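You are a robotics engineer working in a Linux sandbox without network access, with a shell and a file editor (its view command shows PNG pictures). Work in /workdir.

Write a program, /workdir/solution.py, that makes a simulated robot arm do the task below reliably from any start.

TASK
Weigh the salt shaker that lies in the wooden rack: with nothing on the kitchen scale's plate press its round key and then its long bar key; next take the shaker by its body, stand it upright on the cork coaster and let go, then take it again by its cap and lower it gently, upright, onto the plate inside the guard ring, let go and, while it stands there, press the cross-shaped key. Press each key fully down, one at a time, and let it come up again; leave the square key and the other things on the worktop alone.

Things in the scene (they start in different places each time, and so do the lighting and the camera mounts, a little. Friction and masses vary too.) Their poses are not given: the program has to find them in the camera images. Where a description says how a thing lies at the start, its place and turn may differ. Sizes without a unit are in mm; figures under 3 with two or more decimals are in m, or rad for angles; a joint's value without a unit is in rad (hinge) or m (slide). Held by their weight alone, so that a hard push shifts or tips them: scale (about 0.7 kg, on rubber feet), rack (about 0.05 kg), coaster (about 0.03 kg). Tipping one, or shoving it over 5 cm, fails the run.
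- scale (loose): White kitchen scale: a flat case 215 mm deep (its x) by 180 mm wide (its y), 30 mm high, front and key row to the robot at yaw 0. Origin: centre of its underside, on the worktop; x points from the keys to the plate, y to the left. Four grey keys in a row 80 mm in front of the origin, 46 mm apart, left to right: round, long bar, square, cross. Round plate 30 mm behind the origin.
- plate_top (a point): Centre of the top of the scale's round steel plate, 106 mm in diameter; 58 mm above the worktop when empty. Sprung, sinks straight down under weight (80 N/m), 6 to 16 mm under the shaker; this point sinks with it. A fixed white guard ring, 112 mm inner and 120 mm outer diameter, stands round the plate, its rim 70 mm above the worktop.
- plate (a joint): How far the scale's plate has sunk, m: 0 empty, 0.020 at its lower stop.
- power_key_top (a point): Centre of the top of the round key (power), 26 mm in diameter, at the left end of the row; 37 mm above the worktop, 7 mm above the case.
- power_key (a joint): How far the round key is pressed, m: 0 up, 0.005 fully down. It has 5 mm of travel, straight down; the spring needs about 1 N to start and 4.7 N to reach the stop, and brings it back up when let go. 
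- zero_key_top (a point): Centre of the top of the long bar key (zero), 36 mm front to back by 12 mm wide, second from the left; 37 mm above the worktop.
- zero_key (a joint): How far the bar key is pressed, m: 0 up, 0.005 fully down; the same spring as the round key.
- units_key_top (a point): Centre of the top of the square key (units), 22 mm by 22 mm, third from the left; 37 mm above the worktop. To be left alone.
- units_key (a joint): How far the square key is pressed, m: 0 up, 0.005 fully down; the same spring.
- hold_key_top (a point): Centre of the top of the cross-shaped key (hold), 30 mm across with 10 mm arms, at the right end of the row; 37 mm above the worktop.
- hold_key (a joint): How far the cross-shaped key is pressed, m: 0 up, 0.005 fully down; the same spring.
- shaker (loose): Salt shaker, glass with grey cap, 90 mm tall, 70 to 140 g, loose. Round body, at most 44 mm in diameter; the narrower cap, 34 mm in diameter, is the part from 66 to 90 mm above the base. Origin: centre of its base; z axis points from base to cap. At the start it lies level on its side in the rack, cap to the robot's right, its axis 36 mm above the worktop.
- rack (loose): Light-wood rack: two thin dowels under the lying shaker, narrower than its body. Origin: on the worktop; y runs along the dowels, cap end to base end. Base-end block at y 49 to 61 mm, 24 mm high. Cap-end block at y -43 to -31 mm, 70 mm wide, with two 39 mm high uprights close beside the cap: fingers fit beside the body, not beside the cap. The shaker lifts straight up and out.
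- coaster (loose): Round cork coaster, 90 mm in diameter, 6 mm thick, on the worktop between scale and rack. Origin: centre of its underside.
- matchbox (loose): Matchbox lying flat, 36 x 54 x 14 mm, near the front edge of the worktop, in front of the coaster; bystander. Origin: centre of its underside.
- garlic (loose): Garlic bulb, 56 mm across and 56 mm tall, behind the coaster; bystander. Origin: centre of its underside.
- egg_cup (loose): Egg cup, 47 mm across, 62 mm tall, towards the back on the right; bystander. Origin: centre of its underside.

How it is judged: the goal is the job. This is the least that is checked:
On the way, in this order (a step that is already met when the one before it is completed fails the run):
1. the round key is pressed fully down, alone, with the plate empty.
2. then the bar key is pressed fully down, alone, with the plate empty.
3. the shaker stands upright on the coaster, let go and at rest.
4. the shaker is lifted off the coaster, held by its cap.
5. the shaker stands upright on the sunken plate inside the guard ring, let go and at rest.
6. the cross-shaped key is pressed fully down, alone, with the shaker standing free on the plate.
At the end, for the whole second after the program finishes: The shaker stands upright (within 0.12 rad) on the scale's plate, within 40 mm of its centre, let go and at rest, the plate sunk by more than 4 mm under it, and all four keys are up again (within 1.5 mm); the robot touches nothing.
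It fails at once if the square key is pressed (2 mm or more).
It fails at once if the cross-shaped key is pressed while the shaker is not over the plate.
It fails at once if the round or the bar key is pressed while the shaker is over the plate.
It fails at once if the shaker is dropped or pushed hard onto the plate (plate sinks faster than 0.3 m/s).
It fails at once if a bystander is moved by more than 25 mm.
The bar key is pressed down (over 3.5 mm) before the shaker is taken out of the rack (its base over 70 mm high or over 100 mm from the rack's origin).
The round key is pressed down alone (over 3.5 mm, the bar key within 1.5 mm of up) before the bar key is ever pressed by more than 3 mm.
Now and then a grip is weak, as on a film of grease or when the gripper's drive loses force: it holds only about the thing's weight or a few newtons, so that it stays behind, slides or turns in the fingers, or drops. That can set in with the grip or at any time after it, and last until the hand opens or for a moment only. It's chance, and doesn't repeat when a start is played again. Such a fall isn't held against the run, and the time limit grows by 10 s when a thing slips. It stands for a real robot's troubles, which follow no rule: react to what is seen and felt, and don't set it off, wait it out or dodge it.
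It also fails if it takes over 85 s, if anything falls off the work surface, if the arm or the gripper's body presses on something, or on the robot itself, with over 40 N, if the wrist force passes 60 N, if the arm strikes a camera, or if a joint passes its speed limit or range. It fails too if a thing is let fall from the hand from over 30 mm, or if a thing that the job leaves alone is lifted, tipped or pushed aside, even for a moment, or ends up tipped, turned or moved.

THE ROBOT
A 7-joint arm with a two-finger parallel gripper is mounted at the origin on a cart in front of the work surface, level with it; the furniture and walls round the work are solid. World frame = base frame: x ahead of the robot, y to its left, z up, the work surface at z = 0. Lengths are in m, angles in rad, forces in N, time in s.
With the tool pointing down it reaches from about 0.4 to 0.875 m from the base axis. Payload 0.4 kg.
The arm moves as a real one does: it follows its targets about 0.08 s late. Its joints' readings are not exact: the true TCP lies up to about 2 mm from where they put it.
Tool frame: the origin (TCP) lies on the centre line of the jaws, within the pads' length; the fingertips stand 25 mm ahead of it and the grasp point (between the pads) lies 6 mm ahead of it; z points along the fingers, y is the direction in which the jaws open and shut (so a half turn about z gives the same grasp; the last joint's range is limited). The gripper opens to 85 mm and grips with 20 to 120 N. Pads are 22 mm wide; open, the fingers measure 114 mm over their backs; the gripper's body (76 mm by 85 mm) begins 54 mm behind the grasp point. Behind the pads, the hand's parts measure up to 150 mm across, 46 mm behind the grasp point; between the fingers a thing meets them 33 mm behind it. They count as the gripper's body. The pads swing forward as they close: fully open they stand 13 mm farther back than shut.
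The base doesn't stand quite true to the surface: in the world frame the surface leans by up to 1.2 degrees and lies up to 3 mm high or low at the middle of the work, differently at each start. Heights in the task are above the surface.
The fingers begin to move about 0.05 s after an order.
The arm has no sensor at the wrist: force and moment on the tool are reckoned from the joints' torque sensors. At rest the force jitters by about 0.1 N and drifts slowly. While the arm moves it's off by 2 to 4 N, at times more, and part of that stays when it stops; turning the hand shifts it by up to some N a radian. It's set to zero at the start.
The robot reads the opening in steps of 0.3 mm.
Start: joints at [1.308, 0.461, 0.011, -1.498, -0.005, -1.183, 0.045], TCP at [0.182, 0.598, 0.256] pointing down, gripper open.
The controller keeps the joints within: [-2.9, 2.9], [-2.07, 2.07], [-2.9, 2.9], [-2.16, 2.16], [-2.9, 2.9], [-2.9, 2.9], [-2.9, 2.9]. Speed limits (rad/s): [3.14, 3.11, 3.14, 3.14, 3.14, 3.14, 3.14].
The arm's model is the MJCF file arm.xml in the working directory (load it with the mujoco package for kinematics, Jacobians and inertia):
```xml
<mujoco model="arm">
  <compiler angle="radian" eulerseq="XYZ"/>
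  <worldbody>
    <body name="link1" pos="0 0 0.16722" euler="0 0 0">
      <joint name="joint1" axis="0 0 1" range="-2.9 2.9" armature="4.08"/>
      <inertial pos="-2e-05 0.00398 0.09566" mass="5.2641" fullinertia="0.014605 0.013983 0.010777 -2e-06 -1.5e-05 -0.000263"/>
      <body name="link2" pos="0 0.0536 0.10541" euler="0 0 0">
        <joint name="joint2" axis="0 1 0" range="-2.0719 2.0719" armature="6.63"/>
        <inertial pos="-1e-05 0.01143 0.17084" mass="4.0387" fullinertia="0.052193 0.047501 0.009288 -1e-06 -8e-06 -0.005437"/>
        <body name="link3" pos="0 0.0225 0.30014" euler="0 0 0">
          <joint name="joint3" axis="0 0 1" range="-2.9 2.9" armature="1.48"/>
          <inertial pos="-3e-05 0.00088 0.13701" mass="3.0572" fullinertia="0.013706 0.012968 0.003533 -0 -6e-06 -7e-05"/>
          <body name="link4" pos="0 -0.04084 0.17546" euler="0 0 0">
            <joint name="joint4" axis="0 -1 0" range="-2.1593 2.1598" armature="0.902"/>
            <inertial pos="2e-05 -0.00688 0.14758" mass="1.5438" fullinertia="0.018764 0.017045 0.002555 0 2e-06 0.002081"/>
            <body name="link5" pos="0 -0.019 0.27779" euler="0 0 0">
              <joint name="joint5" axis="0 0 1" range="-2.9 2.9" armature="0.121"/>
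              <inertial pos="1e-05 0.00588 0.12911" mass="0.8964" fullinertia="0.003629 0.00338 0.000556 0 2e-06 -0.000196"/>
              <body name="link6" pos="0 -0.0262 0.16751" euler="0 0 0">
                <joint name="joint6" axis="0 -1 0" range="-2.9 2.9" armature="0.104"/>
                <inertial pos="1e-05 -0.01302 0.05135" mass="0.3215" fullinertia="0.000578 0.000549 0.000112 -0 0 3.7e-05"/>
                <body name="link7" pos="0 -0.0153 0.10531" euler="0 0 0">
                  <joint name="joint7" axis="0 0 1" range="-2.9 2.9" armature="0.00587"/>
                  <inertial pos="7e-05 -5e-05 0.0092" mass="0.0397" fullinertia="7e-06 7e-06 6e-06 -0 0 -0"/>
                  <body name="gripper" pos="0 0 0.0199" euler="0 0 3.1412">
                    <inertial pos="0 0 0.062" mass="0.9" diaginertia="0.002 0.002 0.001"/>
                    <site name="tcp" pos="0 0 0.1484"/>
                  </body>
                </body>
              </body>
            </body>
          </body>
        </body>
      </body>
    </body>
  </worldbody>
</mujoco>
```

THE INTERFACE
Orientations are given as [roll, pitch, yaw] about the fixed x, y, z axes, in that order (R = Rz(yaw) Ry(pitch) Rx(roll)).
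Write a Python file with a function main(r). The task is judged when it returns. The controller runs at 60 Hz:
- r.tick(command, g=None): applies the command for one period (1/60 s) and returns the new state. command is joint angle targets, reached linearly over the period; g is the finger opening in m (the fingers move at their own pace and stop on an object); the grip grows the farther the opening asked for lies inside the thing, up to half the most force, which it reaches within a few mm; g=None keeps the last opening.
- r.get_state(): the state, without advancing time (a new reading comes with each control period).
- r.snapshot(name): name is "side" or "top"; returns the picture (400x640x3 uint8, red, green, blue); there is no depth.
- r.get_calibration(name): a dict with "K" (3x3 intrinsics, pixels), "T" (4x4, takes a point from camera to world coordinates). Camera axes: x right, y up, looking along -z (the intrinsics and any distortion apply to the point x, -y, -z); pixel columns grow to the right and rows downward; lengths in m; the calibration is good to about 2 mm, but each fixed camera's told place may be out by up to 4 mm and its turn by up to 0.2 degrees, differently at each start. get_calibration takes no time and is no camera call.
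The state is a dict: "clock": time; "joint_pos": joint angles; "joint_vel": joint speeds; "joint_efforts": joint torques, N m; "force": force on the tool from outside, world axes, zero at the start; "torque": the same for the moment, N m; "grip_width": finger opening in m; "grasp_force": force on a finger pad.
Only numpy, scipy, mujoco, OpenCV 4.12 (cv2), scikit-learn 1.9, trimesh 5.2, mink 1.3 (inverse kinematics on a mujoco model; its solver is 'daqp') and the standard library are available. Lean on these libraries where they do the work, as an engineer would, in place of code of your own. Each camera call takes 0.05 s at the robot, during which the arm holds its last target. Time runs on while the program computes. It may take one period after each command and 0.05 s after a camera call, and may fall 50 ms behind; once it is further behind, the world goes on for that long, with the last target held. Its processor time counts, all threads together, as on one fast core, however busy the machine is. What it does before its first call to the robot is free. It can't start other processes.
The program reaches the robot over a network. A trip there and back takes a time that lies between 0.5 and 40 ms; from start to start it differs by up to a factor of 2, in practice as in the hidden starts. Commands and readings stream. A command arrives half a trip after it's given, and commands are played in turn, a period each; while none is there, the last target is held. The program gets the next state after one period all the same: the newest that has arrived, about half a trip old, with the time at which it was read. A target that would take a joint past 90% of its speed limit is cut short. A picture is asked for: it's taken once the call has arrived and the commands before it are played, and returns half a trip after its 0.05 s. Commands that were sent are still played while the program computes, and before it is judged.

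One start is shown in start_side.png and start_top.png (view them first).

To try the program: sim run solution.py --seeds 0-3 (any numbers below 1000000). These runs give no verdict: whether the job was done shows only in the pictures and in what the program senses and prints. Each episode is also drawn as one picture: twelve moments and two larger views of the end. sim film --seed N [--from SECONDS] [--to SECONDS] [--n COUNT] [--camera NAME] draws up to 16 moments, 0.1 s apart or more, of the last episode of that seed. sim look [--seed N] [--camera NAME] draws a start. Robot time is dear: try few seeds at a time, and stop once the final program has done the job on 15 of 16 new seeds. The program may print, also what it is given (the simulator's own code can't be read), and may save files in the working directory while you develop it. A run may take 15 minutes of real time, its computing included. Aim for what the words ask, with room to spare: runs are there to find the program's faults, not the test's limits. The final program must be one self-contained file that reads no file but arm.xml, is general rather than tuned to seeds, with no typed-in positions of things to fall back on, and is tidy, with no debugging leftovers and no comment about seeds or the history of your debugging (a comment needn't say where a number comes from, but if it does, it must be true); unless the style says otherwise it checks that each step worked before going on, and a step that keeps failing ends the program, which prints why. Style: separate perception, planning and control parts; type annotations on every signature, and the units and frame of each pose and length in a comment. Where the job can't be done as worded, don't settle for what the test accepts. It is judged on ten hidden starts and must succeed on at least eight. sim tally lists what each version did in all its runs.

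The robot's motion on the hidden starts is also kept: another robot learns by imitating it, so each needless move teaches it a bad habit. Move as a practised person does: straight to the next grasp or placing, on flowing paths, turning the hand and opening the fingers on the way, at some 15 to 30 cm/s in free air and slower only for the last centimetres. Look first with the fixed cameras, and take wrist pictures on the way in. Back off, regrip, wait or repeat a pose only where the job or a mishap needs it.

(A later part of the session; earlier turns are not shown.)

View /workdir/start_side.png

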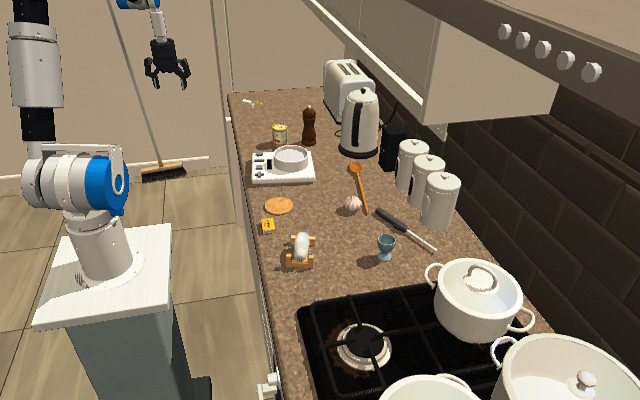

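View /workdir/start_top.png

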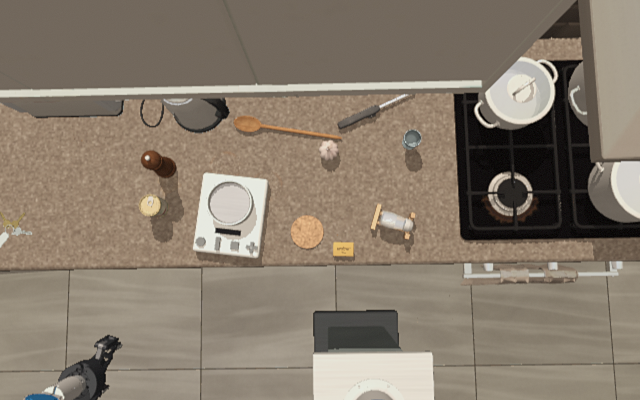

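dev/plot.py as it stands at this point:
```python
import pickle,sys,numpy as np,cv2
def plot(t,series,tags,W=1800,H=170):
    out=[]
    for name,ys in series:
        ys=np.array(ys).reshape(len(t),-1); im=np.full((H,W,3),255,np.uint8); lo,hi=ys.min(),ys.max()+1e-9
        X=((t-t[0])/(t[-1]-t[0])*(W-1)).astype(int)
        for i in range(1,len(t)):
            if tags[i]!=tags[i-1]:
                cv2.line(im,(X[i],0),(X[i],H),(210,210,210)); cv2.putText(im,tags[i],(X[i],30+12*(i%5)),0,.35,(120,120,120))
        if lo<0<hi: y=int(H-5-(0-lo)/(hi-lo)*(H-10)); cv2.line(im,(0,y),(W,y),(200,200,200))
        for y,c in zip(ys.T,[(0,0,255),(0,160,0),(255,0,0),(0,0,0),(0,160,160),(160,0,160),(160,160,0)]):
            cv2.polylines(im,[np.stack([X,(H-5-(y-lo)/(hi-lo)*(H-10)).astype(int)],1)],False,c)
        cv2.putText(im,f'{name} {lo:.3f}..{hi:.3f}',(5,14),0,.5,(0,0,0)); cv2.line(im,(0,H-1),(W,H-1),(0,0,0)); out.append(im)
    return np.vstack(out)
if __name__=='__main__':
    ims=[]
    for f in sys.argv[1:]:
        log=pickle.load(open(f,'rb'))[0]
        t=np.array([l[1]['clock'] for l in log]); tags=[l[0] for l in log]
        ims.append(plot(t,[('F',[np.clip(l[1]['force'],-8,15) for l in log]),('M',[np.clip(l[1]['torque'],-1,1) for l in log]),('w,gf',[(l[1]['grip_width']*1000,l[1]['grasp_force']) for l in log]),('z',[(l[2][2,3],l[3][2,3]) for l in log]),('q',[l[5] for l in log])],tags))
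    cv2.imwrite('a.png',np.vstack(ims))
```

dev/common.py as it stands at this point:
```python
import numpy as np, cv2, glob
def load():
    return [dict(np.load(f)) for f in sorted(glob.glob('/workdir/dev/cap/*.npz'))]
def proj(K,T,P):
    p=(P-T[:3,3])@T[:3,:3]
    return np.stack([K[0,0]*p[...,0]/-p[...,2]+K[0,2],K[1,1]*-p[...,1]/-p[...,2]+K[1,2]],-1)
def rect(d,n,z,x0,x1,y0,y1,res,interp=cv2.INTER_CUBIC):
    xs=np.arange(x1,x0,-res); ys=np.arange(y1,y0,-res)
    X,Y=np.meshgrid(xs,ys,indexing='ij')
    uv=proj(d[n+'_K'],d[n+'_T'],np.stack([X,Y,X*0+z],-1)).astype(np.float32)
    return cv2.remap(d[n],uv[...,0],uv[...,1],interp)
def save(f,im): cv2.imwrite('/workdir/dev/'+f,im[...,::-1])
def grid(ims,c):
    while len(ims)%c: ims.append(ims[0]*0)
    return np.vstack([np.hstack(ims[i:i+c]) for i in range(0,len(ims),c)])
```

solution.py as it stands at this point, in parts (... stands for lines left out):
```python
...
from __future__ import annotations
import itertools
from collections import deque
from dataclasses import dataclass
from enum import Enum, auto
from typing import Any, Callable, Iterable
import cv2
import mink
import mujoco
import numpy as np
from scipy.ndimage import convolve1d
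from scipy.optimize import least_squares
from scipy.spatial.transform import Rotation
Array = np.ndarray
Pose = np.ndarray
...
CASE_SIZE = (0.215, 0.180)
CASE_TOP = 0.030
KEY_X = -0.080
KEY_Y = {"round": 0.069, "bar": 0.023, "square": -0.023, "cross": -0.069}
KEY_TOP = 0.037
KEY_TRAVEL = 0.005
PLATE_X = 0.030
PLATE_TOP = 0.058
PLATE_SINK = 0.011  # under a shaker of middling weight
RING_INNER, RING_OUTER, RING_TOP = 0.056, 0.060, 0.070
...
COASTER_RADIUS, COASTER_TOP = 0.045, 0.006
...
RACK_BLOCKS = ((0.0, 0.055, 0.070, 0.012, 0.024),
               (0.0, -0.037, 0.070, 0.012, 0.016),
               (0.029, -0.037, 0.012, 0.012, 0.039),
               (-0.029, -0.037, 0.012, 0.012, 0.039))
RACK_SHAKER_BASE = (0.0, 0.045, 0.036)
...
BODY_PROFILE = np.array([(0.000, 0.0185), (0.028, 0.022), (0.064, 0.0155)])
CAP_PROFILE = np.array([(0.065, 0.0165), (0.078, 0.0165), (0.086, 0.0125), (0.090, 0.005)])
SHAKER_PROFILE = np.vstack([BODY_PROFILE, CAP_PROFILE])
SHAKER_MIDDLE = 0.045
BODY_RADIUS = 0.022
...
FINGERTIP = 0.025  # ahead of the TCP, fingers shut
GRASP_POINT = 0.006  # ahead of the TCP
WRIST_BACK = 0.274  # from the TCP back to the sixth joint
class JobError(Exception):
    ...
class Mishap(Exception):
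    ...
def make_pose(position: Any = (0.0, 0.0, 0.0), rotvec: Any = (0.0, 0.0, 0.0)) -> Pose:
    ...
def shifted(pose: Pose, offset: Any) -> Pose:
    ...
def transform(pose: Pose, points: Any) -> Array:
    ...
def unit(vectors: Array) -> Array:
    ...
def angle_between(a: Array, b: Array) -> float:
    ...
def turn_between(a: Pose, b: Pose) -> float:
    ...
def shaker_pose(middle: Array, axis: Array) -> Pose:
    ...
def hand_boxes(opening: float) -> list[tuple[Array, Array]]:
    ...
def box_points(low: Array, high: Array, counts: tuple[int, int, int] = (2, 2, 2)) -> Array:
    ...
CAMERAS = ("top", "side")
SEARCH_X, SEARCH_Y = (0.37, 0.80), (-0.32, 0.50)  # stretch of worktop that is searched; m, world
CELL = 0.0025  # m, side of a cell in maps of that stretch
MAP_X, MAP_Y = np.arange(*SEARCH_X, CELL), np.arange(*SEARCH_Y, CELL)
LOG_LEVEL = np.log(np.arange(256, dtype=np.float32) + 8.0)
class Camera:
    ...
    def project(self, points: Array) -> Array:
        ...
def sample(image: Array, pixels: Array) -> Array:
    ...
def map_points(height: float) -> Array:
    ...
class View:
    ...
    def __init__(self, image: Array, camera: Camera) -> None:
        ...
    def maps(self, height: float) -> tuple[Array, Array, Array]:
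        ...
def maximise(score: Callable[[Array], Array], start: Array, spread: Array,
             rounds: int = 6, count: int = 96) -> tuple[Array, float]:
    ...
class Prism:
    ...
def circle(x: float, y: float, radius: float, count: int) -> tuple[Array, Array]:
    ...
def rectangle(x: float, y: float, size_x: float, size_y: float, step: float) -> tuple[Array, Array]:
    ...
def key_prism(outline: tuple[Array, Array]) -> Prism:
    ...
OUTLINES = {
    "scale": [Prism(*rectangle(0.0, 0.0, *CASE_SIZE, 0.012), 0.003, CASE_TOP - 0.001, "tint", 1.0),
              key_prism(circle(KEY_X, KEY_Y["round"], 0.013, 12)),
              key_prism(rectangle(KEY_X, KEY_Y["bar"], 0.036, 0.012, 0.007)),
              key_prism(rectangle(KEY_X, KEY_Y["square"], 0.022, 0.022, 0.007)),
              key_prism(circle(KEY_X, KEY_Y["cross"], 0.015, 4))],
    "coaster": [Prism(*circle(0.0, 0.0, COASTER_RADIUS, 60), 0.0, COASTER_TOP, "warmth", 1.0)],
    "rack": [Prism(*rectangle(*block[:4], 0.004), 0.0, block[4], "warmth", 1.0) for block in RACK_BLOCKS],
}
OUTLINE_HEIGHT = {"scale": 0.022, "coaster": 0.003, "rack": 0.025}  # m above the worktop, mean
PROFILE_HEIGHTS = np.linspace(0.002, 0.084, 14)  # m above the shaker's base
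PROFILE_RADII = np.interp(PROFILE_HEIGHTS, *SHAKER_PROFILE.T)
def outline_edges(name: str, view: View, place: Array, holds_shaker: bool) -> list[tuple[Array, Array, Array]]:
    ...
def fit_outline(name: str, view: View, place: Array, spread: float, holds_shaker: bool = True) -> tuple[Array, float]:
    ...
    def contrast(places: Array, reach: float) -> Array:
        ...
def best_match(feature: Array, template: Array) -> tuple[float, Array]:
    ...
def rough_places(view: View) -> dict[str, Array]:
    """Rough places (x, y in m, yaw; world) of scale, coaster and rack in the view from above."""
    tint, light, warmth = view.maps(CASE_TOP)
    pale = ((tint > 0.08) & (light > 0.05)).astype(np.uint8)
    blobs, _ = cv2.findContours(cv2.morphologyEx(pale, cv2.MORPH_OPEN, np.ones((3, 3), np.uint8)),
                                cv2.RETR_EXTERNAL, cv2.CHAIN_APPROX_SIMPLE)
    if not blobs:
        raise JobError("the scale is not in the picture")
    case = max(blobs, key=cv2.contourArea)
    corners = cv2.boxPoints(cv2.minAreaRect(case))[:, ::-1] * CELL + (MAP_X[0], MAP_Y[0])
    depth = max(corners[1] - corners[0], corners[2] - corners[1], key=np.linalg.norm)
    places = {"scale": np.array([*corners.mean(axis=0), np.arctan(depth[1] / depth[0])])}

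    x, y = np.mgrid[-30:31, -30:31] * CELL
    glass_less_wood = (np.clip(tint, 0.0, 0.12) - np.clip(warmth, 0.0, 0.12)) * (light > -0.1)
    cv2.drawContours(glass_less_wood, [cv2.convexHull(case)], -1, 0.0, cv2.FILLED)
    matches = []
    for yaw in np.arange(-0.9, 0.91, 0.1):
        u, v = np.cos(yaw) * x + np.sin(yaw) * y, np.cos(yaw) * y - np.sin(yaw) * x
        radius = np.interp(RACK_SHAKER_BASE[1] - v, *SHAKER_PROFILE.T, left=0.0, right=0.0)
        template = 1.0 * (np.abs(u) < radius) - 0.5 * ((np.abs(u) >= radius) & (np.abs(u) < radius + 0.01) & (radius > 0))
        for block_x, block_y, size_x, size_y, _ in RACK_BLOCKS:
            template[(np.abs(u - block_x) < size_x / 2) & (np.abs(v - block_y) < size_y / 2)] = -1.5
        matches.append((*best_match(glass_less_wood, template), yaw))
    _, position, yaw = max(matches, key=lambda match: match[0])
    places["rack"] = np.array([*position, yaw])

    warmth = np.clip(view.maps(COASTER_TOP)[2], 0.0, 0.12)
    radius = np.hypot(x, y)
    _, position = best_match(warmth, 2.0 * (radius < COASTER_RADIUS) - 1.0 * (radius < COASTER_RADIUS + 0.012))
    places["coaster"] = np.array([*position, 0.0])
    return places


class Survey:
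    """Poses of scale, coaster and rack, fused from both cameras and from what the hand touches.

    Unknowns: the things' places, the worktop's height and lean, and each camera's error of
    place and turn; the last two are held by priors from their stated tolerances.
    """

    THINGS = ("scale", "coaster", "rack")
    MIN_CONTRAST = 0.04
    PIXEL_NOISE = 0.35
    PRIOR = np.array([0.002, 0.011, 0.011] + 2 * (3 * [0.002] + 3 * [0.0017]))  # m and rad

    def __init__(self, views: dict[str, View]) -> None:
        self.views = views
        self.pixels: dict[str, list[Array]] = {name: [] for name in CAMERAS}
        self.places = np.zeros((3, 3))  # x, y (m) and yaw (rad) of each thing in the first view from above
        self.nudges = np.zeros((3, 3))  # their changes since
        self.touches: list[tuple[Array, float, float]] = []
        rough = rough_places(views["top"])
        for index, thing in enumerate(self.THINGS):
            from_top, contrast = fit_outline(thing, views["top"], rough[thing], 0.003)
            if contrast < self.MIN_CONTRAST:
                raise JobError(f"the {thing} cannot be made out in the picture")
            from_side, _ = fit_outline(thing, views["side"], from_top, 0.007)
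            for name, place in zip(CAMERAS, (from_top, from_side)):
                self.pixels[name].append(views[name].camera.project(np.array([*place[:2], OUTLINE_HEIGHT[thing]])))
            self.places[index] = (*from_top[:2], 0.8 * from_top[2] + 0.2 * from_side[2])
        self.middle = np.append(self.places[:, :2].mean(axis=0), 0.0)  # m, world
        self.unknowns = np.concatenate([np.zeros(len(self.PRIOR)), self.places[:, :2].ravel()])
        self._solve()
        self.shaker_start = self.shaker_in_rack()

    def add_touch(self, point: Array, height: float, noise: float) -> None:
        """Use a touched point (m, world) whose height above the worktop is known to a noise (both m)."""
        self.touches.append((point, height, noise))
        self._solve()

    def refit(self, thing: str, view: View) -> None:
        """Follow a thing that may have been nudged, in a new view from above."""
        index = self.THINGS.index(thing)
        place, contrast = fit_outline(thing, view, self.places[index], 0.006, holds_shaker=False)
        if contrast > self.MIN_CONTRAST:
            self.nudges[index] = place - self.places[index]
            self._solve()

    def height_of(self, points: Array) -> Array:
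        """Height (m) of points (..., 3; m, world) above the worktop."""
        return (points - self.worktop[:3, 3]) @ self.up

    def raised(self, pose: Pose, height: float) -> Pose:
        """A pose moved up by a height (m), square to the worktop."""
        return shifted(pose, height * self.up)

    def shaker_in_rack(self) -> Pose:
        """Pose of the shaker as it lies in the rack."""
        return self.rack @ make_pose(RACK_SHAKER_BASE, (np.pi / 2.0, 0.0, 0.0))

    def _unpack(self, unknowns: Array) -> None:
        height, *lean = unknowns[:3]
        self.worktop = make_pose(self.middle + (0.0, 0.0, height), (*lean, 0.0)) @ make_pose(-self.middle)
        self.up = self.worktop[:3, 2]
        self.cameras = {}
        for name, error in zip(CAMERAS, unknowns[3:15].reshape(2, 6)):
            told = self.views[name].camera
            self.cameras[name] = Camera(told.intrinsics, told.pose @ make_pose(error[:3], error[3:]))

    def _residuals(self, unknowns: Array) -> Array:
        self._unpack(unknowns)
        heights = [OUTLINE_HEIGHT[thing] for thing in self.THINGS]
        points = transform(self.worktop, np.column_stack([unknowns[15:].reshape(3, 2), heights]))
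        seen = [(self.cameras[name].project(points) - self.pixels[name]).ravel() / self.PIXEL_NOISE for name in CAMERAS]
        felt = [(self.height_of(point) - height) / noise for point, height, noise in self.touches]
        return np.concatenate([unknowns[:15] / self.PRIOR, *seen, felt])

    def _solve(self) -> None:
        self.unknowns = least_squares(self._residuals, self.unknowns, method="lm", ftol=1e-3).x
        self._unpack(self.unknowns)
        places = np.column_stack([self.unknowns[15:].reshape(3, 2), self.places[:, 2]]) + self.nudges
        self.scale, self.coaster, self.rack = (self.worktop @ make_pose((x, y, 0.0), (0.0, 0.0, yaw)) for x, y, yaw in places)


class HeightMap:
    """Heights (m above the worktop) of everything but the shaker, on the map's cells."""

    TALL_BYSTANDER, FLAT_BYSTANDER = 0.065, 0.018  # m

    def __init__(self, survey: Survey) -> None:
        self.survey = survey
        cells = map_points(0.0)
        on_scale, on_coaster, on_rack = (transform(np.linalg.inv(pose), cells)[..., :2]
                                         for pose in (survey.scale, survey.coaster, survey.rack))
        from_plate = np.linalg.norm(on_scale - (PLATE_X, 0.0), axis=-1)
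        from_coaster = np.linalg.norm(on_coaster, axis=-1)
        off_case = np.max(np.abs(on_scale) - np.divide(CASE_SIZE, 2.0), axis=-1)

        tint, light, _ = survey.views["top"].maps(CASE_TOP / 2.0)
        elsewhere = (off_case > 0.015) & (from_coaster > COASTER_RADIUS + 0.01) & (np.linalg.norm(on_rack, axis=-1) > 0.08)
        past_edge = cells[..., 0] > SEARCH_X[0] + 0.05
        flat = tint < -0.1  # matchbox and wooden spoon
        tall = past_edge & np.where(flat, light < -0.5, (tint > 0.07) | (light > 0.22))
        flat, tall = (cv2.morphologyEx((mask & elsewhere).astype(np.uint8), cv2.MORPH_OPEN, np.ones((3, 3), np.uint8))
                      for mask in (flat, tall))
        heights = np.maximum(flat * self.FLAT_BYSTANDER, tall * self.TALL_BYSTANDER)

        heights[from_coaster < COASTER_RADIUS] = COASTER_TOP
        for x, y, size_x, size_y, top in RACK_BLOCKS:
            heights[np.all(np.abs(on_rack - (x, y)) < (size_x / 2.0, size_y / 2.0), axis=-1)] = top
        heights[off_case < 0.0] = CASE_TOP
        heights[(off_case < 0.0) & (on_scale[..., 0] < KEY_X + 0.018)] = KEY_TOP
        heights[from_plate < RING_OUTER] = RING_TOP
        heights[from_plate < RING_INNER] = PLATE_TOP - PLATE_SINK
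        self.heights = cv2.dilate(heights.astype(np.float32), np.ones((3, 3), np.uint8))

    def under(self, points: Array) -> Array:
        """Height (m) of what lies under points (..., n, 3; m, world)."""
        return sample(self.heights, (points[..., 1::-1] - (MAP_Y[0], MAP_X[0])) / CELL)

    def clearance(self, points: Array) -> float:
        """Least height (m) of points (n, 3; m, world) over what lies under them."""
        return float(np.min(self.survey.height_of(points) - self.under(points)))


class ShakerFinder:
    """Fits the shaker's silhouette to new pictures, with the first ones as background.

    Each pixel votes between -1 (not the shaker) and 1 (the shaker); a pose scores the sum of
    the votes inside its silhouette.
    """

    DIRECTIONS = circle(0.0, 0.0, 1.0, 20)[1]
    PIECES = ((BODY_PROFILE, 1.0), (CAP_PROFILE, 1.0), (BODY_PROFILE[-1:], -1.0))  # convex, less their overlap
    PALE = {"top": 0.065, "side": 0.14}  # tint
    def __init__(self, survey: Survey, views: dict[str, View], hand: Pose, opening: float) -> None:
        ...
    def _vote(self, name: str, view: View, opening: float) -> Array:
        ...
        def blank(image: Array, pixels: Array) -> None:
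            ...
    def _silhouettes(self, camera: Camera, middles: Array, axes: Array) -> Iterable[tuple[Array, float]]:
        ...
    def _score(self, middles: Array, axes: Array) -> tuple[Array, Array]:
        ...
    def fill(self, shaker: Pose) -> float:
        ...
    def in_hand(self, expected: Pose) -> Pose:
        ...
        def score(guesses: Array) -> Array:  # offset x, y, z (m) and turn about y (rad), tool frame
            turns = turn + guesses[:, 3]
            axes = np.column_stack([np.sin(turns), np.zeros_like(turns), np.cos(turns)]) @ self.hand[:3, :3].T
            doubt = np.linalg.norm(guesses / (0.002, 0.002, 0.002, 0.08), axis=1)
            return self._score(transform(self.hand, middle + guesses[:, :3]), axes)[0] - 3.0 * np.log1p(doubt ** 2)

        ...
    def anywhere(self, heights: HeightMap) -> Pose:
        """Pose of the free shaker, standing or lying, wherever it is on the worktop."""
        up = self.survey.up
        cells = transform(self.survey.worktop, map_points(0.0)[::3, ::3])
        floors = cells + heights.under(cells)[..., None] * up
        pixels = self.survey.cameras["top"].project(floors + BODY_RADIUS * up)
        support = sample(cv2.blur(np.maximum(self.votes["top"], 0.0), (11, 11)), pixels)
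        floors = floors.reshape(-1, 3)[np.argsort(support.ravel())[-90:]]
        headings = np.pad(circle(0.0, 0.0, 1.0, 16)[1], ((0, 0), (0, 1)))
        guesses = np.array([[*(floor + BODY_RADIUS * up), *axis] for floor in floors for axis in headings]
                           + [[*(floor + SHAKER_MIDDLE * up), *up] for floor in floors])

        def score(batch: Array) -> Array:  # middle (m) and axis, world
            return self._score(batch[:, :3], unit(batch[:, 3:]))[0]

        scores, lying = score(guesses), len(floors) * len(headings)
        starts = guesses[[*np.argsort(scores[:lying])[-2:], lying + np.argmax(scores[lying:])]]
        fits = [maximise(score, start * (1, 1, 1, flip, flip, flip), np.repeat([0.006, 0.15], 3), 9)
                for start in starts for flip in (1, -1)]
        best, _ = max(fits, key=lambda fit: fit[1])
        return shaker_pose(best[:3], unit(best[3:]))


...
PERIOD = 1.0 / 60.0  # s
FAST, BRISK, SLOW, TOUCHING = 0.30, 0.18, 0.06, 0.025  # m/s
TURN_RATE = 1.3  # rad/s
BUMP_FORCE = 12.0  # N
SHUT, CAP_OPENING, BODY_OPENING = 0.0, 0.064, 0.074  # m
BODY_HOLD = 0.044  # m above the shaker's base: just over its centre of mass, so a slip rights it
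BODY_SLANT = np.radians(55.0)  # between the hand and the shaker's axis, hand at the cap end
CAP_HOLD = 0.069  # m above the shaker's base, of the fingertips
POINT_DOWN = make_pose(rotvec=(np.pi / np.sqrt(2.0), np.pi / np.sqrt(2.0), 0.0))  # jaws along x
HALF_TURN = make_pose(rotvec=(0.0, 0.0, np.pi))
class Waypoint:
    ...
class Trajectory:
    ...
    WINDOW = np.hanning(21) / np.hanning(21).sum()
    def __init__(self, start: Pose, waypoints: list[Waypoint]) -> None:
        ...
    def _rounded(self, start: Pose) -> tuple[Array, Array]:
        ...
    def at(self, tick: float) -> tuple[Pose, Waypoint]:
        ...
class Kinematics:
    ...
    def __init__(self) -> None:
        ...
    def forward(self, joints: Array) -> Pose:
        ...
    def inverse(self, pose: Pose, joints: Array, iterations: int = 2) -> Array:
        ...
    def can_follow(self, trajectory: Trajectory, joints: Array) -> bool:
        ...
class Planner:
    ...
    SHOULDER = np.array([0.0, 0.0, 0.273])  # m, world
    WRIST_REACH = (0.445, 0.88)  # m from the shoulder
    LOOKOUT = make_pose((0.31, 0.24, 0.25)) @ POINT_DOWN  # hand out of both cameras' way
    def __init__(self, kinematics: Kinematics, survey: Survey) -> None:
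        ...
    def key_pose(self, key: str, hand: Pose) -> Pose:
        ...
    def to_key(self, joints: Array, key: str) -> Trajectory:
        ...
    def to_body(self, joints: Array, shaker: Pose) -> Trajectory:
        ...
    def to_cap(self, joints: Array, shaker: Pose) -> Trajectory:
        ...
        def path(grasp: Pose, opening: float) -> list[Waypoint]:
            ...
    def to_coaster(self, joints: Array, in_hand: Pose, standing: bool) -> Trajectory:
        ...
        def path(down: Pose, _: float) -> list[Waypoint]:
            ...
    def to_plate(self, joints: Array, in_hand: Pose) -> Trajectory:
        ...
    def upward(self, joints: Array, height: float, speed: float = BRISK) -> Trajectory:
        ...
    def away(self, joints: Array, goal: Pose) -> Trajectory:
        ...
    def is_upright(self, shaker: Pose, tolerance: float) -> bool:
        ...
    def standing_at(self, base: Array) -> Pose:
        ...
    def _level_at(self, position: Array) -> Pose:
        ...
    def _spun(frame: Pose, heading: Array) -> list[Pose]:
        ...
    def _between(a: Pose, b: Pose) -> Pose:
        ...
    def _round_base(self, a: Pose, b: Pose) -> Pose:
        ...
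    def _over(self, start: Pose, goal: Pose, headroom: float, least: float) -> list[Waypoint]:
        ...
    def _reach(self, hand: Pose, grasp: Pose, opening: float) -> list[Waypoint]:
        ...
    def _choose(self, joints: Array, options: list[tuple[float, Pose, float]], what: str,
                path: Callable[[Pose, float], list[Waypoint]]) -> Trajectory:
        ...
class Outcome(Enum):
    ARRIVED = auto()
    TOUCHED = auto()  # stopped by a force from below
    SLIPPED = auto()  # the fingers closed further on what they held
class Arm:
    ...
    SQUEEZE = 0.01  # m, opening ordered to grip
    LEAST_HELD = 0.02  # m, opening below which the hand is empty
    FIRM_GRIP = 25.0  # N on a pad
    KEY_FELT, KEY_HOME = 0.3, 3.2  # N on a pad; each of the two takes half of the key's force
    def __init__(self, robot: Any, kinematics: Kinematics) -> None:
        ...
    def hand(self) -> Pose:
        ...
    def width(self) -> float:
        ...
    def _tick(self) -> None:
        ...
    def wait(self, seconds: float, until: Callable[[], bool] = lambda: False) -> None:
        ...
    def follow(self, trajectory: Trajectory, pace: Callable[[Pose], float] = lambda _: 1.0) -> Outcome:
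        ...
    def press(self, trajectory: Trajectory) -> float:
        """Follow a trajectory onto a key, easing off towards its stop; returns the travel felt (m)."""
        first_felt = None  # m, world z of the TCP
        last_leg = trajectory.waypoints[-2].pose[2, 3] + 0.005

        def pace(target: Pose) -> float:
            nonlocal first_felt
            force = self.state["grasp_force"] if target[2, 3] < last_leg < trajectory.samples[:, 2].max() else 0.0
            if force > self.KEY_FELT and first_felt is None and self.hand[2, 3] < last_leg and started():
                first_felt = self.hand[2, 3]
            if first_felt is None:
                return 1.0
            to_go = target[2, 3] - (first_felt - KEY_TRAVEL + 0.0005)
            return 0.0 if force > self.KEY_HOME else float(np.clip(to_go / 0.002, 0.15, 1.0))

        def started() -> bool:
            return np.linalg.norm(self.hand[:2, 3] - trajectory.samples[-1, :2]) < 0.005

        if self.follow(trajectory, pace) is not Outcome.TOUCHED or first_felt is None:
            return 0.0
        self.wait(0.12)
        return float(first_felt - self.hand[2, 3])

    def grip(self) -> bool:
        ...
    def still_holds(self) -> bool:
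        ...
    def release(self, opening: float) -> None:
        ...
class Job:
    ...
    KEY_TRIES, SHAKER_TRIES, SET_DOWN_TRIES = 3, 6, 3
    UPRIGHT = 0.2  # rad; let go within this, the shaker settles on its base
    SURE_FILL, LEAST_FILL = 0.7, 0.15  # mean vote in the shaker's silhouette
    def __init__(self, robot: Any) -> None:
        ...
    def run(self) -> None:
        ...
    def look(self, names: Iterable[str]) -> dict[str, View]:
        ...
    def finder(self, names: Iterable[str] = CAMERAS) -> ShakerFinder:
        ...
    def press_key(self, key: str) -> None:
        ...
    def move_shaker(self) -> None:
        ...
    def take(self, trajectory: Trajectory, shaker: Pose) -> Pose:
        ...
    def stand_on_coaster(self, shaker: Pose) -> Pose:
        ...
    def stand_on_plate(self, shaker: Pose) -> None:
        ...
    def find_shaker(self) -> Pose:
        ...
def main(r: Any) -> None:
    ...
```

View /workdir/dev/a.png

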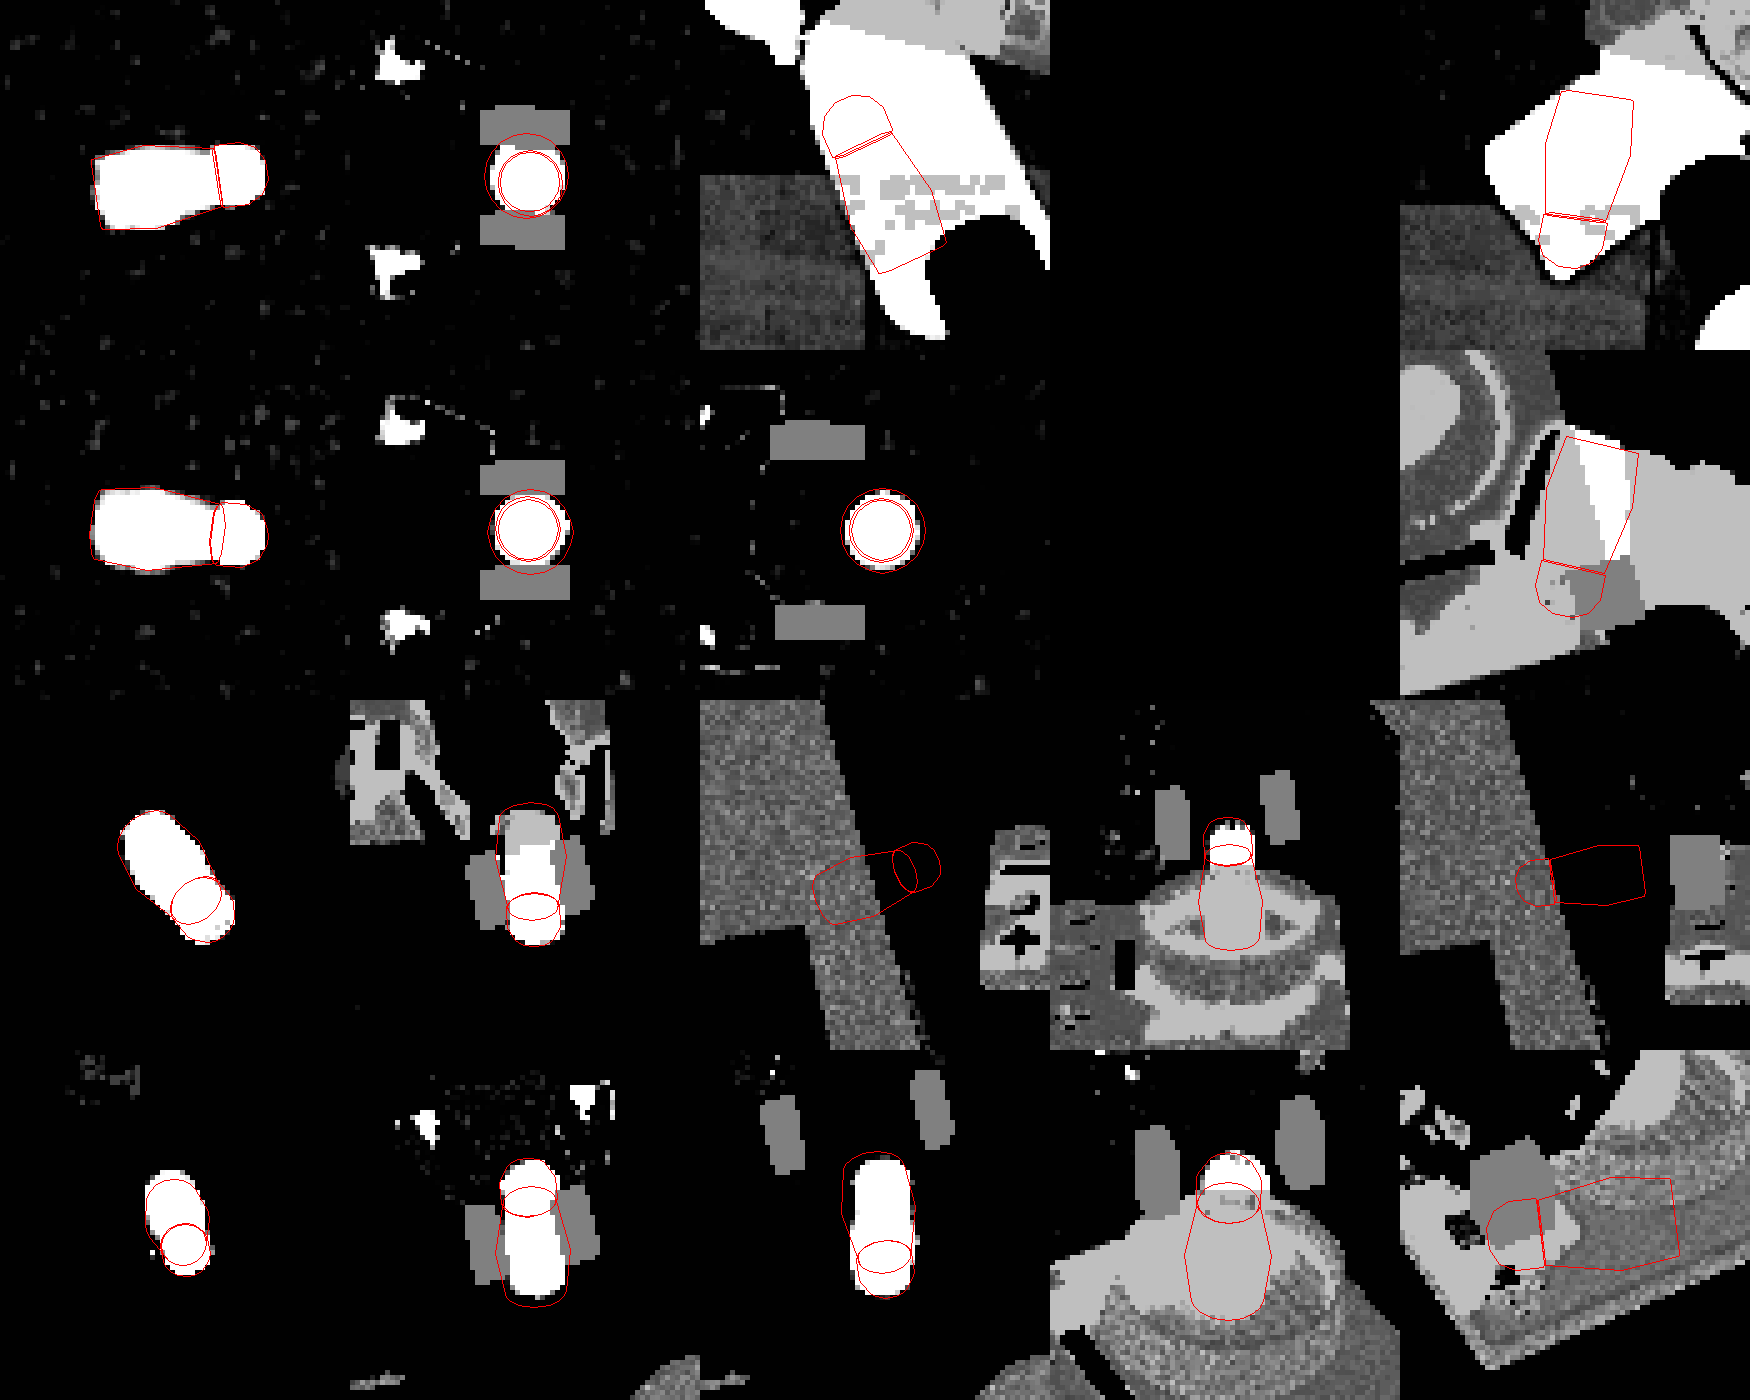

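```bash
cd /workdir; python - <<'E'
s=open('solution.py').read()
s=s.replace('"side": 0.14}','"side": 0.09}')
s=s.replace('''            return self._score(transform(self.hand, middle + guesses[:, :3]), axes)[0] - 3.0 * np.log1p(doubt ** 2)''','''            prior = 3.0 * np.log1p(doubt ** 2) + 8.0 * guesses[:, 3] ** 2
            return self._score(transform(self.hand, middle + guesses[:, :3]), axes)[0] - prior''')
s=s.replace('''            return self._score(batch[:, :3], unit(batch[:, 3:]))[0]
''','''            axes = unit(batch[:, 3:])
            on_its_cap = axes @ up < -0.7  # the dome cannot be stood on
            return self._score(batch[:, :3], axes)[0] - 1000.0 * on_its_cap
''')
s=s.replace("map_points(0.0)[::3, ::3])","map_points(0.0)[9::3, ::3])")
a=s.index("        first_felt = None");b=s.index("        if self.follow(trajectory, pace)")
s=s[:a]+'''        first_felt = None  # m, world z of the TCP
        key = trajectory.waypoints[-1].pose[:2, 3]  # m, world x and y

        def pace(target: Pose) -> float:
            nonlocal first_felt
            force = self.state["grasp_force"]
            if first_felt is None:
                if force < self.KEY_FELT or np.linalg.norm(target[:2, 3] - key) > 0.005:
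                    return 1.0
                first_felt = self.hand[2, 3]
            to_go = target[2, 3] - (first_felt - KEY_TRAVEL + 0.0005)
            return 0.0 if force > self.KEY_HOME else float(np.clip(to_go / 0.002, 0.15, 1.0))

'''+s[b:]
open('solution.py','w').write(s)
E
cat > dev/wrap_tail.py <<'E'

# ---- development wrapper: logging and injected faults
import pickle, time, sys, traceback
class Proxy:
    def __init__(s, r): s.r=r; s.log=[]; s.pics=[]; s.kin=None; s.grips=0; s.t0=None; s.was=False; s.st=None; s.done=set()
    def get_state(s): s.st=s.r.get_state(); return s.st
    def get_calibration(s,n): return s.r.get_calibration(n)
    def snapshot(s,n):
        im=s.r.snapshot(n); s.pics.append((n,im,dict(s.st))); return im
    def tick(s,q,g=None):
        c=g is not None and abs(g-0.01)<1e-9
        if c and not s.was: s.grips+=1; s.t0=s.st['clock']; s.w=None
        s.was=c
        for k,(n,t,d,dw) in enumerate(FAULTS):
            if c and s.grips==n and t<s.st['clock']-s.t0<t+d:
                if s.w is None: s.w=s.st['grip_width']; print('FAULT',k,round(s.st['clock'],2))
                g=s.w+dw
        s.st=s.r.tick(q,g)
        f=sys._getframe(1); names=[]
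        while f: names.append(f.f_code.co_name); f=f.f_back
        s.log.append(('/'.join(names[1:3]),dict(s.st),g,np.array(q))); return s.st
_main=main
def main(r):
    p=Proxy(r)
    try: _main(p)
    except Exception: traceback.print_exc(file=sys.stdout)
    cal={n:r.get_calibration(n) for n in CAMERAS}
    f='dev/log/r%d.pkl'%(time.time()*1000%1e10); print(f)
    pickle.dump((p.log,p.pics,cal),open(f,'wb'))
E
cat > dev/go.sh <<'E'
#!/bin/bash
# go.sh seeds faults
cd /workdir; (cat solution.py; echo "FAULTS=${2:-[]}"; cat dev/wrap_tail.py) > dev/wrapped.py; sim run dev/wrapped.py --seeds $1
E
cat > dev/plot2.py <<'E'
import sys,pickle,os; sys.path.insert(0,'/workdir'); os.chdir('/workdir')
from solution import *
from plot import plot
k=Kinematics(); ims=[]
for f in sys.argv[1:]:
    log=pickle.load(open(f,'rb'))[0]
    t=np.array([l[1]['clock'] for l in log]); tags=[l[0] for l in log]
    P=np.array([k.forward(l[1]['joint_pos'])[:3,3] for l in log]); C=np.array([k.forward(l[3])[:3,3] for l in log])
    v=np.linalg.norm(np.diff(C,axis=0,prepend=C[:1]),axis=1)*60
    ims.append(plot(t,[('F',[np.clip(l[1]['force'],-10,25) for l in log]),('w,gf',[(l[1]['grip_width']*1000,l[1]['grasp_force']) for l in log]),('z, speed',np.c_[C[:,2],P[:,2],v]),('q',[l[3] for l in log])],tags,H=150))
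cv2.imwrite('dev/a.png',np.vstack(ims))
E
chmod +x dev/go.sh; dev/go.sh 2-4
```

```text
seed 2: ran (18.92 s, 0.11 s of it while the program computed)
  peaks (forces smoothed over 0.04 s; joint_speed as a share of its limit): {'wrist_N': 16.13, 'joint_speed': 0.71}
  printed:
    round key pressed, 5.1 mm of travel felt
    bar key pressed, 5.0 mm of travel felt
    the shaker has moved in the hand, 0.07 rad of tilt
    the shaker has moved in the hand, 0.15 rad of tilt
    shaker on the coaster, let go at 0.18 rad of tilt
    shaker on the plate, seen with fill 0.52
    cross key pressed, 5.0 mm of travel felt
    done
    dev/log/r9217460962.pkl
seed 3: ran (17.91 s, 0.07 s of it while the program computed)
  peaks (forces smoothed over 0.04 s; joint_speed as a share of its limit): {'wrist_N': 16.17, 'joint_speed': 0.73}
  printed:
    round key pressed, 5.4 mm of travel felt
    bar key pressed, 4.9 mm of travel felt
    shaker on the coaster, let go at 0.06 rad of tilt
    shaker on the plate, seen with fill 0.51
    cross key pressed, 4.9 mm of travel felt
    done
    dev/log/r9217444721.pkl
seed 4: ran (16.72 s, 0.08 s of it while the program computed)
  peaks (forces smoothed over 0.04 s; joint_speed as a share of its limit): {'wrist_N': 12.69, 'joint_speed': 0.66}
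  printed:
    round key pressed, 5.0 mm of travel felt
    bar key pressed, 4.6 mm of travel felt
    shaker on the coaster, let go at 0.07 rad of tilt
    shaker on the plate, seen with fill 0.61
    cross key pressed, 5.2 mm of travel felt
    done
    dev/log/r9217446806.pkl
seed 2 drawn, picture: /workdir/pics/film_17_2.png
seed 3 drawn, picture: /workdir/pics/film_17_3.png
seed 4 drawn, picture: /workdir/pics/film_17_4.png
3 run
```

```bash
cd /workdir; cat > dev/inhand.py <<'E'
import sys,pickle,os; sys.path.insert(0,'/workdir'); os.chdir('/workdir')
from solution import *
from common import grid,save
np.set_printoptions(precision=3,suppress=True,linewidth=200)
k=Kinematics(); ims=[]
for f in sys.argv[1:]:
    log,pics,cal=pickle.load(open(f,'rb'))
    told={n:Camera(np.array(cal[n]['K']),np.array(cal[n]['T'])) for n in CAMERAS}
    s=Survey({n:View(im,told[n]) for n,im,_ in pics[:2]})
    for i in range(1,len(log)):
        if log[i-1][0]=='wait/press' and log[i][0]!='wait/press' and len(s.touches)<2: s.add_touch(transform(k.forward(log[i-1][1]['joint_pos']),(0,0,FINGERTIP)),.032,.001)
    g=[l for l in log if l[0]=='wait/grip'][12]; inh=np.linalg.inv(k.forward(g[1]['joint_pos']))@s.shaker_in_rack()
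    for (n,im,st),(n2,im2,_) in zip(pics[2:],pics[3:]):
        if n!='top' or st['grip_width']>.05: continue
        hand=k.forward(st['joint_pos']); d={n:im,n2:im2}
        F=ShakerFinder(s,{n:View(d[n],told[n]) for n in d},hand,st['grip_width']); h2=F.in_hand(inh); sh=hand@h2
        m=transform(sh,[(0,0,.045)]); e=hand@inh
        print(f[-12:],'%.1f'%st['clock'],'w %.1f'%(st['grip_width']*1000),'exp base h %.4f tilt %.2f'%(s.height_of(e[:3,3]),angle_between(e[:3,2],s.up)),'fit mid-exp',(m[0]-transform(e,(0,0,.045)))*1000,'axis',sh[:3,2],'fill %.2f exp %.2f'%(F.fill(sh),F.fill(e)))
        for n in CAMERAS:
            c=s.cameras[n].project(m)[0].astype(int); h=25
            for v in (d[n],cv2.cvtColor((F.votes[n]*127+128).astype(np.uint8),cv2.COLOR_GRAY2RGB)):
                o=cv2.resize(v[c[1]-h:c[1]+h,c[0]-h:c[0]+h],None,fx=4,fy=4,interpolation=0)
                if v is not d[n]:
                  for P,col in((sh,(255,0,0)),(e,(0,200,0))): cv2.polylines(o,[((x[0]-(c-h)+.5)*4).astype(np.int32) for x,_ in F._silhouettes(s.cameras[n],transform(P,[(0,0,.045)]),P[None,:3,2])][:2],True,col)
                ims.append(o)
save('b.png',grid(ims,8))
E
python dev/plot2.py dev/log/r9217460962.pkl dev/log/r9217444721.pkl; python dev/inhand.py dev/log/r*.pkl
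```

View /workdir/dev/a.png

View /workdir/dev/b.png

```text
17444721.pkl 10.1 w 37.5 exp base h 0.0110 tilt 0.00 fit mid-exp [-1.555 -6.489 -1.943] axis [-0.025 -0.089  0.996] fill 0.71 exp 0.56
17446806.pkl 8.8 w 38.3 exp base h 0.0083 tilt 0.00 fit mid-exp [0.235 1.641 0.258] axis [-0.005 -0.074  0.997] fill 0.69 exp 0.64
17460962.pkl 9.3 w 38.9 exp base h 0.0049 tilt 0.00 fit mid-exp [ 0.186  0.463 10.141] axis [-0.046 -0.153  0.987] fill 0.69 exp 0.59
17460962.pkl 10.0 w 38.9 exp base h 0.0047 tilt 0.07 fit mid-exp [-0.296 -0.889 -0.92 ] axis [-0.013 -0.055  0.998] fill 0.68 exp 0.65
17460962.pkl 10.9 w 38.9 exp base h 0.0062 tilt 0.22 fit mid-exp [0.191 0.164 1.431] axis [0.063 0.048 0.997] fill 0.62 exp 0.52
```

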